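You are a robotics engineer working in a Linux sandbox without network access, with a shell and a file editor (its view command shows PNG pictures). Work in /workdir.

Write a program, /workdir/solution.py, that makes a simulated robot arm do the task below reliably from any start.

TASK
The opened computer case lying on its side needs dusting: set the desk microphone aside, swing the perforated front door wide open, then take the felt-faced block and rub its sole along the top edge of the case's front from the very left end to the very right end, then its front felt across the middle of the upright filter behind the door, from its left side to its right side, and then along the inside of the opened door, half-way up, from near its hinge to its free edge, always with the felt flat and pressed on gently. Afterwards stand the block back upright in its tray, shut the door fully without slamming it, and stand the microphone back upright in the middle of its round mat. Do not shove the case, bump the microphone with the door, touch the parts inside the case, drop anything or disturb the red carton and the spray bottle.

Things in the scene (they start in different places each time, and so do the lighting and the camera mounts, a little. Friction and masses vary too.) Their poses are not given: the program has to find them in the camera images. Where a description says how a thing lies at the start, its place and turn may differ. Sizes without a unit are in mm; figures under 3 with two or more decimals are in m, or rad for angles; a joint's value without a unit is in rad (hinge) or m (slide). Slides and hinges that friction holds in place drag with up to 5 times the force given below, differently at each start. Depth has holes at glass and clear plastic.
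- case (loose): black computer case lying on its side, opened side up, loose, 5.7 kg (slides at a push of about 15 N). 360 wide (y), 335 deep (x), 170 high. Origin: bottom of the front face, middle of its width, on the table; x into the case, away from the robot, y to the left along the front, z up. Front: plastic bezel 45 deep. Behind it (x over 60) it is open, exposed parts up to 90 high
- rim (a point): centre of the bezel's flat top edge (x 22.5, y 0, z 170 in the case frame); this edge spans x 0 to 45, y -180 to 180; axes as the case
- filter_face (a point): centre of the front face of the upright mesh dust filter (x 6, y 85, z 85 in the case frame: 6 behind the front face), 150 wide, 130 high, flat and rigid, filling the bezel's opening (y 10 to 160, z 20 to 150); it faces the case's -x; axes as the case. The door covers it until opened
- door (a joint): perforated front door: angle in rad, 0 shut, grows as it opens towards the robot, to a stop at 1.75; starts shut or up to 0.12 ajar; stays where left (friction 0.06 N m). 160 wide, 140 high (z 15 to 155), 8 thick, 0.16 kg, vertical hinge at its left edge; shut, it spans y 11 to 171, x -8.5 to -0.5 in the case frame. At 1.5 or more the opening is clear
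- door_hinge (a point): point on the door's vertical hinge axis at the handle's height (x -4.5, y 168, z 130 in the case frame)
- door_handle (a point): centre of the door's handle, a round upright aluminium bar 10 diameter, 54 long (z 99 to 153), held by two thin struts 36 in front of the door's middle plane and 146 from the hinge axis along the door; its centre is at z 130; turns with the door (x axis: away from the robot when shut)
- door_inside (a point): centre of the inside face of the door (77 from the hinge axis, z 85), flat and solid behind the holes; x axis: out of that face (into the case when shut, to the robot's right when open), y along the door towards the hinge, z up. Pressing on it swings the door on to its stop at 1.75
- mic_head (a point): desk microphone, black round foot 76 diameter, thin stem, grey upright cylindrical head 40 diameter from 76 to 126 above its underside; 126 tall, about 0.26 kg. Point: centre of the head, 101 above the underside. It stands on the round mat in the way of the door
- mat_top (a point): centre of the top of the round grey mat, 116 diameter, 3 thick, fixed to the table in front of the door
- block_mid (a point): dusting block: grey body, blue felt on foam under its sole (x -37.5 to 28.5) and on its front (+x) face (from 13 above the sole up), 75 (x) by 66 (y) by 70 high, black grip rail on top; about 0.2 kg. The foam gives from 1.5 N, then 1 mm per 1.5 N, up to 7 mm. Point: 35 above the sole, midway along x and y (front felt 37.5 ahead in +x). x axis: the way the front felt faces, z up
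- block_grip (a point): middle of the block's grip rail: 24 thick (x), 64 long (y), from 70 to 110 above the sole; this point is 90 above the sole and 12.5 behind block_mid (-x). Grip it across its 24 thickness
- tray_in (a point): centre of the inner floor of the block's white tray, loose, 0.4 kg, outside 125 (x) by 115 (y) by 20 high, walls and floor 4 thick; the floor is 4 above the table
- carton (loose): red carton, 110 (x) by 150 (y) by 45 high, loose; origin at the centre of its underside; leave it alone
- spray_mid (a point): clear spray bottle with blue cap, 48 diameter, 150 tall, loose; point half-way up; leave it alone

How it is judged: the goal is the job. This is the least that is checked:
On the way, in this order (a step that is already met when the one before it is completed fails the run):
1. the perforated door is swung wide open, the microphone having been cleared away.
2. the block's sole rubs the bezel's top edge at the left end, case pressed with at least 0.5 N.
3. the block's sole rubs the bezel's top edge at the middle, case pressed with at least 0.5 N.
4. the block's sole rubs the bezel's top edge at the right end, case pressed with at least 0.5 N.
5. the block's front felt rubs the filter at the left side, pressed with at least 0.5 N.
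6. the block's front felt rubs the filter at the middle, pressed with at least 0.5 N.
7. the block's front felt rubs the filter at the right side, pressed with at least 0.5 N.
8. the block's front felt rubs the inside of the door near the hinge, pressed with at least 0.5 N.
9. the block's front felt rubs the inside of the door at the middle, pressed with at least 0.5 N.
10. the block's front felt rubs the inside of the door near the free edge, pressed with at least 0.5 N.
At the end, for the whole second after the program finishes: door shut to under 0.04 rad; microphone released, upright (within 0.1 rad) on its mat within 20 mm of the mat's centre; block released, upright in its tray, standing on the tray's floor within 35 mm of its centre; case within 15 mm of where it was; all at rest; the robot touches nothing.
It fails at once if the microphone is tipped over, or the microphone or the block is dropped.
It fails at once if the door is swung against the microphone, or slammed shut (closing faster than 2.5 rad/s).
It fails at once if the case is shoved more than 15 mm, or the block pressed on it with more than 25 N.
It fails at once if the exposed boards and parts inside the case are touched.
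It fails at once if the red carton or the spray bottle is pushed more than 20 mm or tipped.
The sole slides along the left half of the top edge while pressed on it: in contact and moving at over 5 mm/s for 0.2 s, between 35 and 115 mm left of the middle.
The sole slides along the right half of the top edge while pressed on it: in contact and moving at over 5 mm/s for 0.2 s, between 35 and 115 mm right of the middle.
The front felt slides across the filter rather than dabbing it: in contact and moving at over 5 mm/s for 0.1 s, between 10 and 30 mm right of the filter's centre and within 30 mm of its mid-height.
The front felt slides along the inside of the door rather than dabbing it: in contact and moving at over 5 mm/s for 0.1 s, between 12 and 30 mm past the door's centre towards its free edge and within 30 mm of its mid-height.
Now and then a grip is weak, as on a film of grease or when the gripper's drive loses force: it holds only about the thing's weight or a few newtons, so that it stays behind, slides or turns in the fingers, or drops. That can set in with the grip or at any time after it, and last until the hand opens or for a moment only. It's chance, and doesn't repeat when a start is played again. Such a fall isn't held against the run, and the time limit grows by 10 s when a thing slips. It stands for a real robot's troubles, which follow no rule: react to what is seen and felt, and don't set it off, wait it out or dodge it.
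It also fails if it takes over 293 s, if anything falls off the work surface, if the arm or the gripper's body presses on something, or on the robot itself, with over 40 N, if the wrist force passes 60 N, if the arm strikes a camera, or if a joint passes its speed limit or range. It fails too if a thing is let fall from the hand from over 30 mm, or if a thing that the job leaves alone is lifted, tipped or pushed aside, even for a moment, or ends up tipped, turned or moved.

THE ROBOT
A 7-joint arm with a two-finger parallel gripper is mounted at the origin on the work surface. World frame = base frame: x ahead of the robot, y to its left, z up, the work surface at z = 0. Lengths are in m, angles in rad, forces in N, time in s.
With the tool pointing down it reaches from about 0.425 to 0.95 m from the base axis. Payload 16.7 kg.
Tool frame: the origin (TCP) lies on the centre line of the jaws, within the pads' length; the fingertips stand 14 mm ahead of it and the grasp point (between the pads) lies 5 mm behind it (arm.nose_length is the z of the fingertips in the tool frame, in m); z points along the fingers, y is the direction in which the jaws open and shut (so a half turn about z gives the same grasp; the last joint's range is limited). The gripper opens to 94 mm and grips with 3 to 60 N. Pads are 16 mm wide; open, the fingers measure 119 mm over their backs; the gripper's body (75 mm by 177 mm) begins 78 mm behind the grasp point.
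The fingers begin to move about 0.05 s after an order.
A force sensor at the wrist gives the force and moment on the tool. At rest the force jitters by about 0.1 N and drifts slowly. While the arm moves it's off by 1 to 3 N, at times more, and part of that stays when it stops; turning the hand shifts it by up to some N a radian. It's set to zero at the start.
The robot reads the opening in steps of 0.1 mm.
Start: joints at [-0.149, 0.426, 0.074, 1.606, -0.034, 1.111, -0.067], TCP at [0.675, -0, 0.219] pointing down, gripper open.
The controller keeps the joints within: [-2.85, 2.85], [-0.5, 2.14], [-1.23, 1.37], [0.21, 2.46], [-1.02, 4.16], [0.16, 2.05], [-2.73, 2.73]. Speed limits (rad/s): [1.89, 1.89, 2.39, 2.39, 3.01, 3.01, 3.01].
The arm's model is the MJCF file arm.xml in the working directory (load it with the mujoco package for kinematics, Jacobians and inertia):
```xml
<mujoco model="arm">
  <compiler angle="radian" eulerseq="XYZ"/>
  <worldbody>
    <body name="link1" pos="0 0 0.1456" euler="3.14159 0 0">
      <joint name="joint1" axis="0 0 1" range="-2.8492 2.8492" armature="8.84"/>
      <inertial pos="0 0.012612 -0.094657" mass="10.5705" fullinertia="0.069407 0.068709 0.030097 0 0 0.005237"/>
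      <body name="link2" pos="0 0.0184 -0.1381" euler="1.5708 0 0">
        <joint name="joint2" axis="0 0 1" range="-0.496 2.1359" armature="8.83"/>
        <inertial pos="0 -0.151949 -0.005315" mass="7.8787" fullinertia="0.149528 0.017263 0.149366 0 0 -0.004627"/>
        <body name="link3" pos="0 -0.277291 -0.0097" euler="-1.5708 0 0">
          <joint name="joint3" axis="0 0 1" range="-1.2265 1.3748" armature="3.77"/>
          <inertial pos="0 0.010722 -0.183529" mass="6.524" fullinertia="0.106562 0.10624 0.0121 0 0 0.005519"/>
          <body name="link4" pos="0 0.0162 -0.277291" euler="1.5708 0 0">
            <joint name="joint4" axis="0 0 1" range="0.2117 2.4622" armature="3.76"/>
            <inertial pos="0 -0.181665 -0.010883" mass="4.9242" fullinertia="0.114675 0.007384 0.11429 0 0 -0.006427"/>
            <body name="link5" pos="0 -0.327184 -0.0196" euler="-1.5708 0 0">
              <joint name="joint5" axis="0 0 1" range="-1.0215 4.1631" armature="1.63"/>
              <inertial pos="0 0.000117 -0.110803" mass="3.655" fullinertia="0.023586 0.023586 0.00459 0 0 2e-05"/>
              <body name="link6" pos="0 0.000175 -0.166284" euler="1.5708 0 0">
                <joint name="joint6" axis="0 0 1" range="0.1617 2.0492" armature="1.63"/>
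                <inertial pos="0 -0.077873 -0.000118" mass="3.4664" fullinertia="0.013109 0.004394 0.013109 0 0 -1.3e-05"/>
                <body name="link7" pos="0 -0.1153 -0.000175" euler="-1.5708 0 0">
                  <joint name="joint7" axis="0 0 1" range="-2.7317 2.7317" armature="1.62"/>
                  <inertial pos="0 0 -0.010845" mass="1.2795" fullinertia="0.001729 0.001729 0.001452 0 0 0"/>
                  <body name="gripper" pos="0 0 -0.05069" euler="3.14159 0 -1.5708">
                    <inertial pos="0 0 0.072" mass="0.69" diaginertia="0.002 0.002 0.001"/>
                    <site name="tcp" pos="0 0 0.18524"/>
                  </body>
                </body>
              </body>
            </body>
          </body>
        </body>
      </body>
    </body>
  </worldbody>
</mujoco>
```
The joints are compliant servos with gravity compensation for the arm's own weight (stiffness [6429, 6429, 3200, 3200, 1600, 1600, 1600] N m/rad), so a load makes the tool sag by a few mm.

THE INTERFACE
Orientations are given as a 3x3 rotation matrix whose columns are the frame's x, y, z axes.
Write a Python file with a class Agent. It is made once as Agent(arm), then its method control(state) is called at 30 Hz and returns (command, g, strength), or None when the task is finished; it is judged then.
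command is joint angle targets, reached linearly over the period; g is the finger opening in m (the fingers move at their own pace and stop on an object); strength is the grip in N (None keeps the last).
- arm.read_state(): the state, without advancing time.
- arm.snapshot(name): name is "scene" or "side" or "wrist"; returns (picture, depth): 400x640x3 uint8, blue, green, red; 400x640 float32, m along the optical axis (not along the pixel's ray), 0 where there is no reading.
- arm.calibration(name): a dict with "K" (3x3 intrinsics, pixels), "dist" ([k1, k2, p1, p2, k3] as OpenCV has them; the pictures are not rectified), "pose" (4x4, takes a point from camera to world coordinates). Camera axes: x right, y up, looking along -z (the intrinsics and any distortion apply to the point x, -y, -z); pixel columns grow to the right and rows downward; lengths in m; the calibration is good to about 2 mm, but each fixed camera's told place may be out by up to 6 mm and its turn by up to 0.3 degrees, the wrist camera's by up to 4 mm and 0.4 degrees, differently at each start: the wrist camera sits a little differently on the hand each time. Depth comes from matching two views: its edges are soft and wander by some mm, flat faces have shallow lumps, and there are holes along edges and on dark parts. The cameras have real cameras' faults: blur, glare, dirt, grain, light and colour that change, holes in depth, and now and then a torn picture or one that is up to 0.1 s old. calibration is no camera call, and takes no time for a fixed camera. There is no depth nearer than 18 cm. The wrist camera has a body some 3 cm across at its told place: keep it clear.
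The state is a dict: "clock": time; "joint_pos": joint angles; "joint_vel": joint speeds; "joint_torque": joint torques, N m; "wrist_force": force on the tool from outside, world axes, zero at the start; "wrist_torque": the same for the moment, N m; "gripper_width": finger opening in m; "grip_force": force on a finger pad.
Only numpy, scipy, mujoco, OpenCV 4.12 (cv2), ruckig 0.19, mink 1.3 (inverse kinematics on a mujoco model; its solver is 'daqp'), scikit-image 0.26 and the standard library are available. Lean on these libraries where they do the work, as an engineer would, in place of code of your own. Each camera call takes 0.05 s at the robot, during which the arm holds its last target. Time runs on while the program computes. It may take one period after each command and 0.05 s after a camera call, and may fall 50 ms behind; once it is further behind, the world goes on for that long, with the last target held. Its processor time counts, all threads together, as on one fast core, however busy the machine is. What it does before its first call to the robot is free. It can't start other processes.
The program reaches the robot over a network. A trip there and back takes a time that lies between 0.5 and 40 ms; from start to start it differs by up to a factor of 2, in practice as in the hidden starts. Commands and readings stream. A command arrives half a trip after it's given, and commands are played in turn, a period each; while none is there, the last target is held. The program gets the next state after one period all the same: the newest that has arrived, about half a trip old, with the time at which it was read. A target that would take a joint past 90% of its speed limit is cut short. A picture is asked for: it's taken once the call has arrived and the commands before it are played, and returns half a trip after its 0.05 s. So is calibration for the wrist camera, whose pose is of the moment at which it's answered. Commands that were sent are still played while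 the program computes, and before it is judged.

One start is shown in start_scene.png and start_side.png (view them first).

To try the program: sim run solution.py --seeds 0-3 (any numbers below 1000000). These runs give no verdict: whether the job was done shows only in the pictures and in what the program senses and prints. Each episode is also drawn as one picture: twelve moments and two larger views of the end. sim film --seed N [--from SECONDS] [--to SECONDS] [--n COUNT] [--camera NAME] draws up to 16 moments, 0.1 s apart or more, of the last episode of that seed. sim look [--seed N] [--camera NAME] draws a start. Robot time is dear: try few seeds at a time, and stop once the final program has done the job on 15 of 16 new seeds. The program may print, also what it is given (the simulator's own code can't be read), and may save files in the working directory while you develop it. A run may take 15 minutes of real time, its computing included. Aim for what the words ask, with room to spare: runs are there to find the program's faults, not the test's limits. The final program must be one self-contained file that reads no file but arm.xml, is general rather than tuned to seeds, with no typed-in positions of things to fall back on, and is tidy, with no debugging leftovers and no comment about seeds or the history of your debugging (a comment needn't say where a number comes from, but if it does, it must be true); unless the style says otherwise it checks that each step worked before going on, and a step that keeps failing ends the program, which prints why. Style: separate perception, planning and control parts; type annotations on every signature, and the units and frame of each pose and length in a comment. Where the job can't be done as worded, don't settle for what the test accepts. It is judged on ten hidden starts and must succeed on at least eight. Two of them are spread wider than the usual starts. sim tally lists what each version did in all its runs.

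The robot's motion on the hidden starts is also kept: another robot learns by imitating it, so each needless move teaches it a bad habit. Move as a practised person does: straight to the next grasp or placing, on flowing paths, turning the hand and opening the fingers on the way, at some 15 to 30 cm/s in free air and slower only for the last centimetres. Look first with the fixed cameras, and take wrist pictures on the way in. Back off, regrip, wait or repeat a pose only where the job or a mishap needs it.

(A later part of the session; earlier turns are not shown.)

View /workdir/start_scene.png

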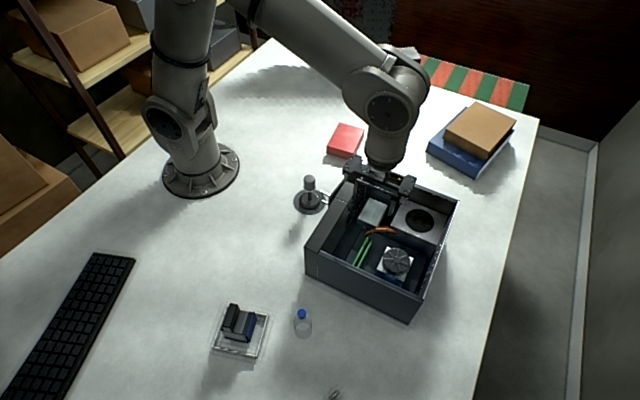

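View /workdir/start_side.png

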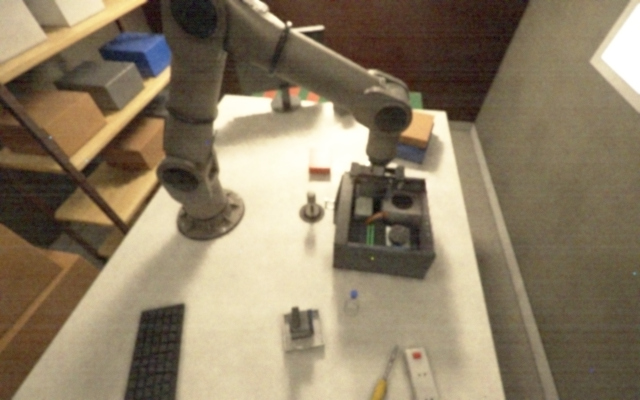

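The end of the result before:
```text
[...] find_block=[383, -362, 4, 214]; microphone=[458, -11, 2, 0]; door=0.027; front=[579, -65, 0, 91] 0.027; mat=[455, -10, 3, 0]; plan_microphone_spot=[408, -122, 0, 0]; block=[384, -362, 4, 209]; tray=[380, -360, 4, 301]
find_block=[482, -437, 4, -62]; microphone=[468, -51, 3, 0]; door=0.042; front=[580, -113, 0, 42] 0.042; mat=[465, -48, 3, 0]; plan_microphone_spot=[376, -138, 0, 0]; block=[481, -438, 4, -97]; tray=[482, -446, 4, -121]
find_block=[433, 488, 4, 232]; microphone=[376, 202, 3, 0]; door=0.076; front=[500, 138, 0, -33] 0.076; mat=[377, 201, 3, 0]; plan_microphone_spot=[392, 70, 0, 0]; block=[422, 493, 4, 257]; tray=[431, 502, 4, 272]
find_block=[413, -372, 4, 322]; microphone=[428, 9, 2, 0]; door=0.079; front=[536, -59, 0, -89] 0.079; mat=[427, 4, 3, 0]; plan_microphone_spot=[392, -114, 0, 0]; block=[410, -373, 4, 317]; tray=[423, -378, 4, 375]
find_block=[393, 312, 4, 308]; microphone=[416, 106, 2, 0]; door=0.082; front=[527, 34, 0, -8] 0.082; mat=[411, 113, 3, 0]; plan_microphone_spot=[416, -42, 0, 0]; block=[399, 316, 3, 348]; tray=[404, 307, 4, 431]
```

```bash
cd /workdir; md5sum solution.py; (sim run solution.py --seeds 1008; sim run solution.py --seeds 3000-3007; sim run solution.py --seeds 3008-3015) | grep -v -E "drawn|printed:" | sed 's/  peaks (.*limit)://'; python -c "
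import cv2,glob,numpy as np,os
ims=[cv2.resize(cv2.imread(max(glob.glob(f'pics/film_*_{s}.png'),key=os.path.getmtime))[675:],None,fx=.55,fy=.55,interpolation=cv2.INTER_AREA) for s in [*range(3000,3016),1008]]
ims+= [np.zeros_like(ims[0])]
cv2.imwrite('m.png',np.vstack([np.hstack(ims[i:i+3]) for i in range(0,18,3)]))"
```

View /workdir/m.png

```text
38da7417f32c814f74d01febf1b5751b  solution.py
seed 1008: ran (52.04 s, 0.29 s of it while the program computed)
 {'wrist_N': 7.83, 'joint_speed': 0.49}
    Done.
1 run
seed 3000: ran (46.51 s, 0.29 s of it while the program computed)
 {'wrist_N': 9.21, 'joint_speed': 0.51}
    Done.
seed 3001: ran (49.87 s, 0.28 s of it while the program computed)
 {'wrist_N': 16.99, 'joint_speed': 0.5}
    Done.
seed 3002: ran (50.44 s, 0.24 s of it while the program computed)
 {'wrist_N': 10.94, 'joint_speed': 0.5}
    Done.
seed 3003: ran (49.63 s, 0.28 s of it while the program computed)
 {'wrist_N': 12.87, 'joint_speed': 0.48}
    At 4.9 s, trying to set the microphone aside: it slipped out of the fingers.
    Done.
seed 3004: ran (52.66 s, 0.24 s of it while the program computed)
 {'wrist_N': 10.71, 'joint_speed': 0.48}
    Done.
seed 3005: ran (51.55 s, 0.27 s of it while the program computed)
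 {'wrist_N': 9.39, 'joint_speed': 0.48}
    Done.
seed 3006: ran (45.5 s, 0.25 s of it while the program computed)
 {'wrist_N': 9.16, 'joint_speed': 0.48}
    Done.
seed 3007: ran (46.92 s, 0.33 s of it while the program computed)
 {'wrist_N': 10.8, 'joint_speed': 0.49}
    Done.
8 run
seed 3008: ran (46.2 s, 0.28 s of it while the program computed)
 {'wrist_N': 11.54, 'joint_speed': 0.48}
    Done.
seed 3009: ran (48.68 s, 0.32 s of it while the program computed)
 {'wrist_N': 9.92, 'joint_speed': 0.52}
    Done.
seed 3010: ran (50.42 s, 0.28 s of it while the program computed)
 {'wrist_N': 8.61, 'joint_speed': 0.52}
    Done.
seed 3011: ran (46.12 s, 0.28 s of it while the program computed)
 {'wrist_N': 10.05, 'joint_speed': 0.51}
    Done.
seed 3012: ran (51.68 s, 0.28 s of it while the program computed)
 {'wrist_N': 10.34, 'joint_speed': 0.5}
    Done.
seed 3013: ran (50.87 s, 0.22 s of it while the program computed)
 {'wrist_N': 16.41, 'joint_speed': 0.52}
    Done.
seed 3014: ran (54.14 s, 0.31 s of it while the program computed)
 {'wrist_N': 11.51, 'joint_speed': 0.48}
    Done.
seed 3015: ran (45.38 s, 0.27 s of it while the program computed)
 {'wrist_N': 11.18, 'joint_speed': 0.5}
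    Done.
8 run
```

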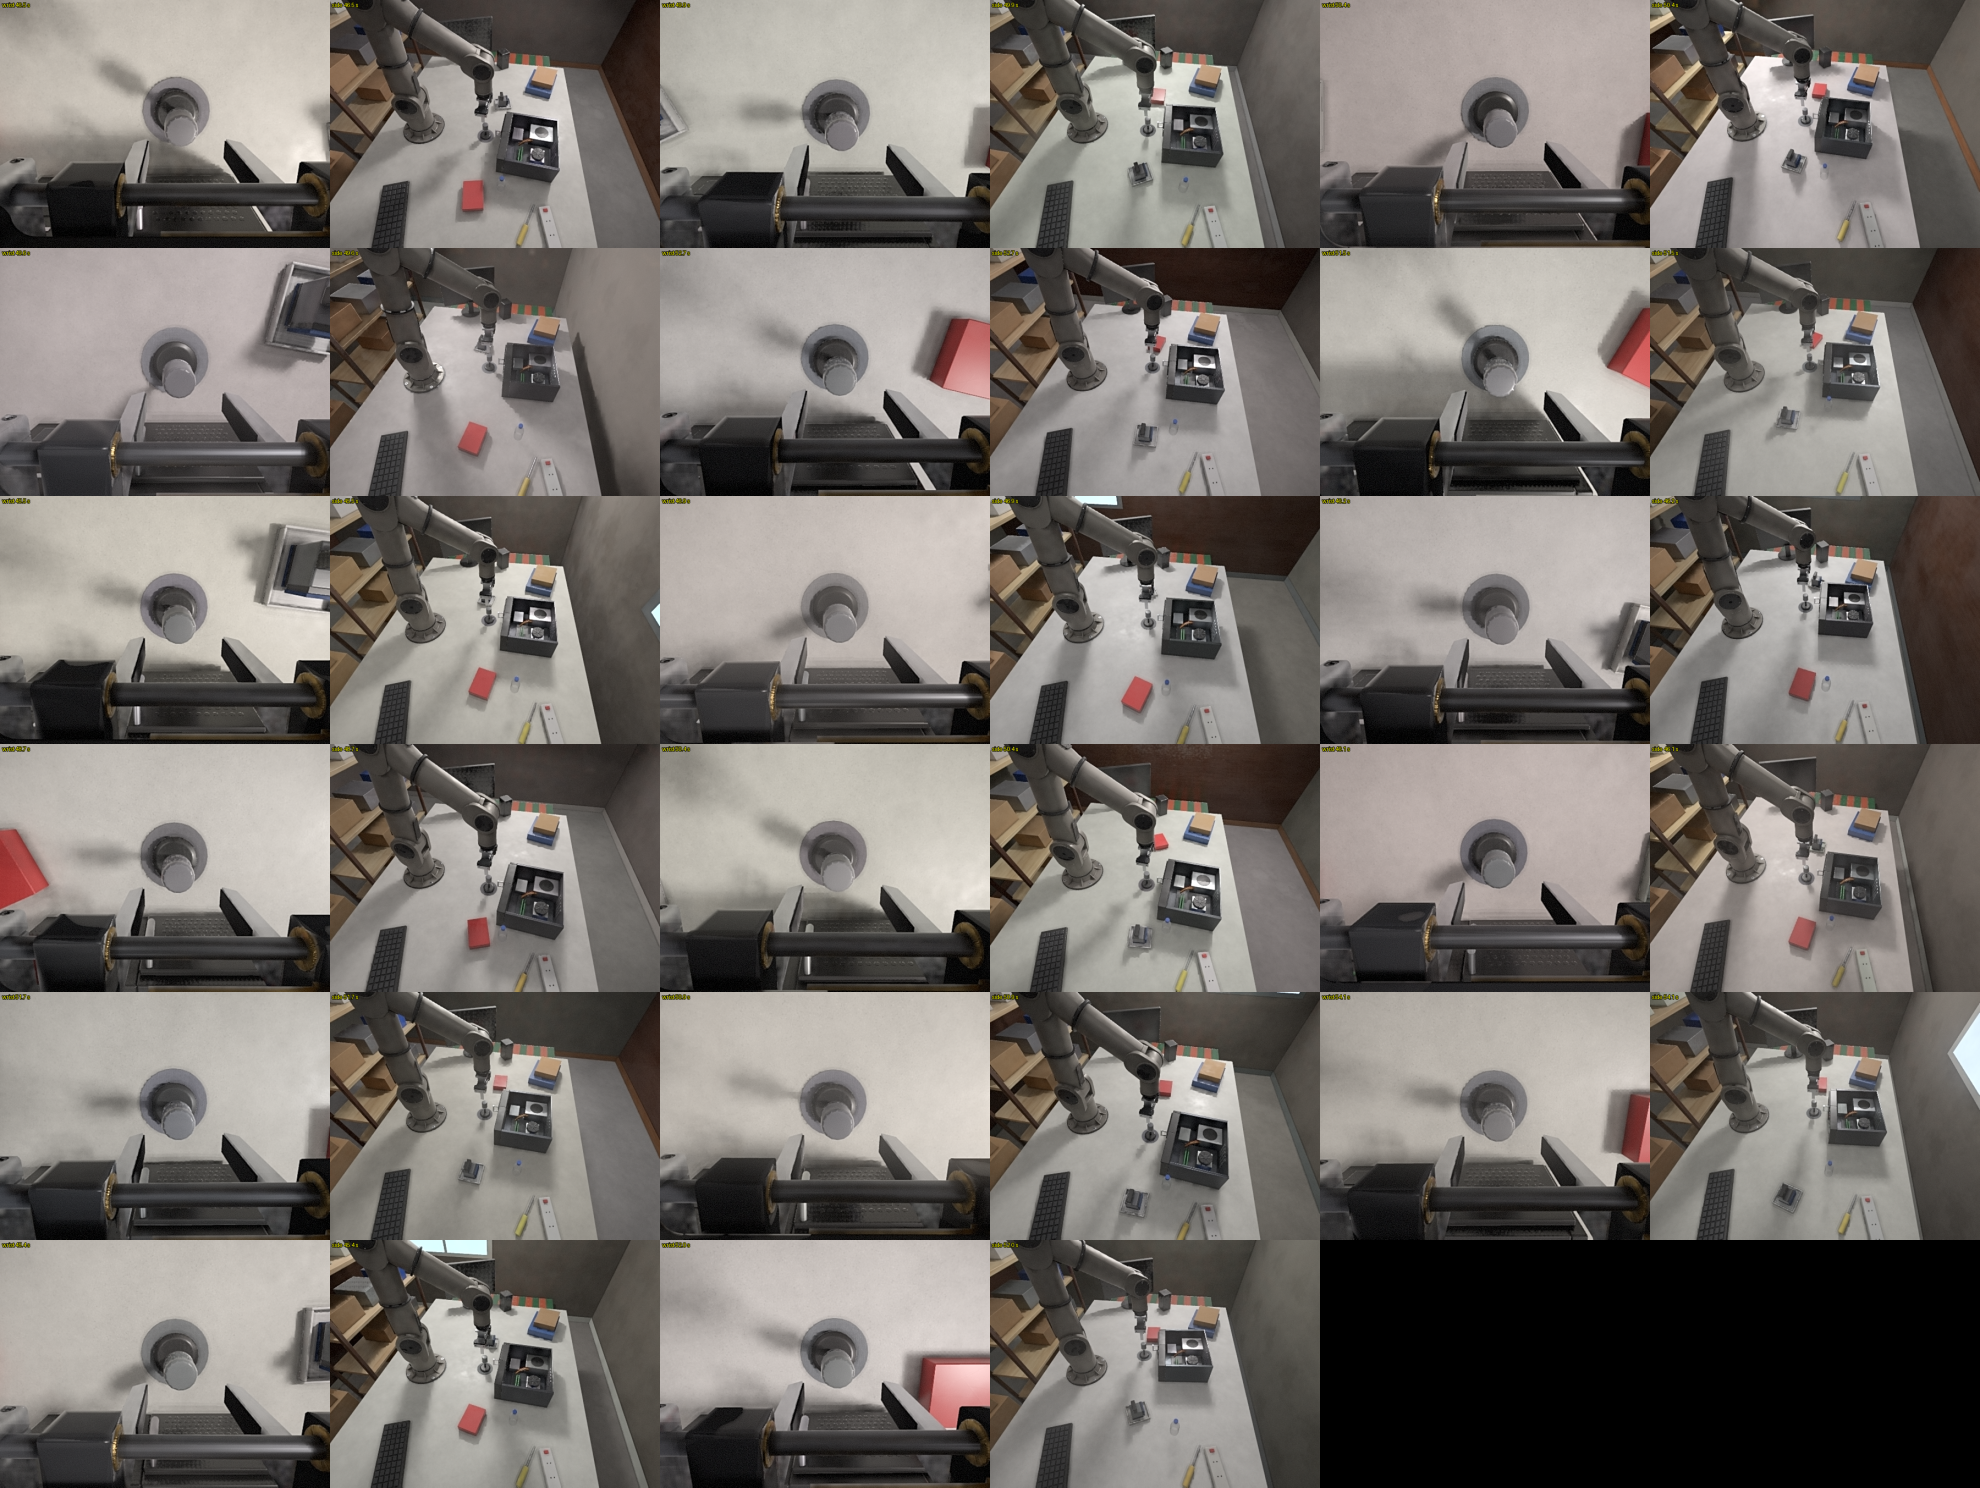

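```bash
cd /workdir; python - <<'E'
import cv2,glob,numpy as np,os,ast
ims=[]
for s in [*range(3000,3016),1008]:
    f=cv2.imread(max(glob.glob(f'pics/film_*_{s}.png'),key=os.path.getmtime));a=f[:225,:300];b=f[450:675,900:]
    ims.append(cv2.resize(np.clip(cv2.absdiff(a,b).astype(int)*3+a//4,0,255).astype(np.uint8)[50:,70:],None,fx=1.4,fy=1.4))
ims.append(np.zeros_like(ims[0]));cv2.imwrite('m.png',np.vstack([np.hstack(ims[i:i+6]) for i in range(0,18,6)]))
t=ast.parse(open('solution.py').read())
print('unannotated:',[n.name for n in ast.walk(t) if isinstance(n,ast.FunctionDef) and (n.returns is None or any(a.annotation is None and a.arg!='self' for a in n.args.args))])
names=[n.id for n in ast.walk(t) if isinstance(n,ast.Name)];print('unused consts:',[n for n in set(names) if n.isupper() and names.count(n)==1])
E
grep -n -i -E "seed|debug|print" solution.py; sim tally | tail -25; mkdir -p dev && mv src data *.log *.sh $(ls *.py | grep -v '^solution.py$') dev/; md5sum solution.py
```

View /workdir/m.png

```text
unannotated: []
unused consts: []
986:        print("Done.")
994:                print(f"At {self.hand.state['clock']:.1f} s, trying to {what}: {mishap}.")
1274:            print(f"Stopped: {failure}.")
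versions 1-9: 43 runs
version 10, f_a.py: 1 runs, on seeds 5; peak wrist force 6 N, highest fall 19 mm, largest shift of a thing to be left alone 0 mm
version 11, f_b.py: 1 runs, on seeds 6; peak wrist force 60 N, highest fall 23 mm, largest shift of a thing to be left alone 0 mm
version 12, f_c.py: 1 runs, on seeds 10; peak wrist force 9 N, highest fall 159 mm, largest shift of a thing to be left alone 0 mm
version 13, f_a.py: 1 runs, on seeds 5; peak wrist force 9 N, highest fall 0 mm, largest shift of a thing to be left alone 0 mm
version 14, f_b.py: 1 runs, on seeds 6; peak wrist force 11 N, highest fall 22 mm, largest shift of a thing to be left alone 0 mm
version 15, f_a.py: 1 runs, on seeds 5; peak wrist force 9 N, highest fall 0 mm, largest shift of a thing to be left alone 0 mm
version 16, f_b.py: 1 runs, on seeds 8; peak wrist force 10 N, highest fall 21 mm, largest shift of a thing to be left alone 1 mm
version 17, dev.py: 4 runs, on seeds 12-15; peak wrist force 20 N, highest fall 0 mm, largest shift of a thing to be left alone 0 mm
version 18, solution.py: 16 runs, on seeds 1000-1015; peak wrist force 19 N, highest fall 0 mm, largest shift of a thing to be left alone 1 mm
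version 19, dev.py: 1 runs, on seeds 1008; peak wrist force 3 N, highest fall 0 mm, largest shift of a thing to be left alone 0 mm
version 20, look_only.py: 24 runs, on seeds 2000-2023; peak wrist force 3 N, highest fall 0 mm, largest shift of a thing to be left alone 0 mm
version 21, solution.py as it stands: 17 runs, on seeds 1008,3000-3015; peak wrist force 17 N, highest fall 1 mm, largest shift of a thing to be left alone 1 mm
38da7417f32c814f74d01febf1b5751b  solution.py
```

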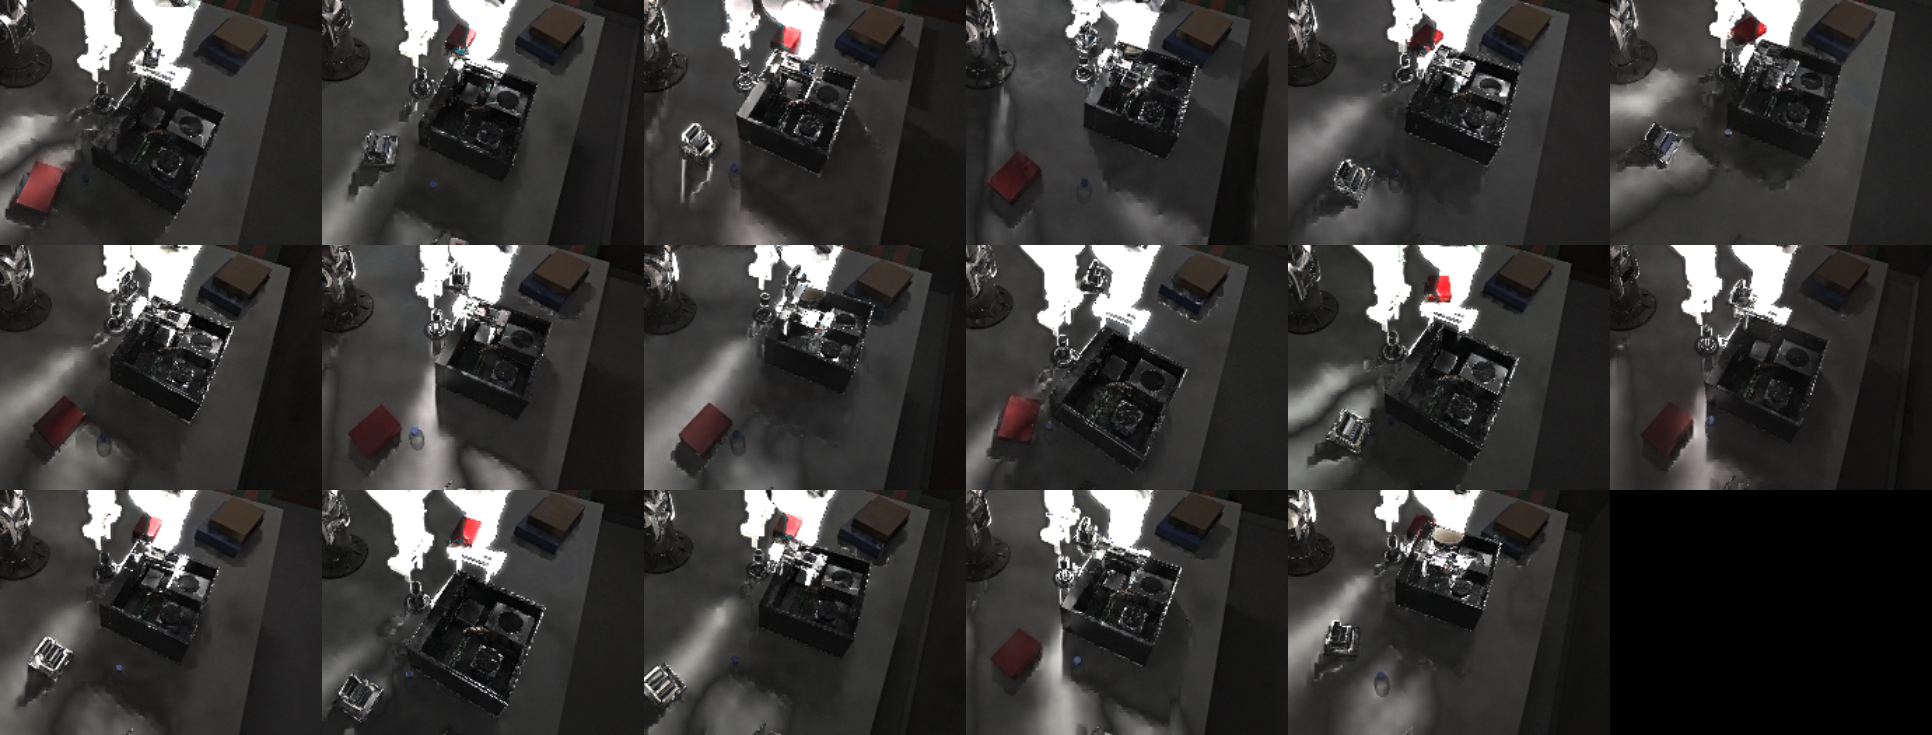

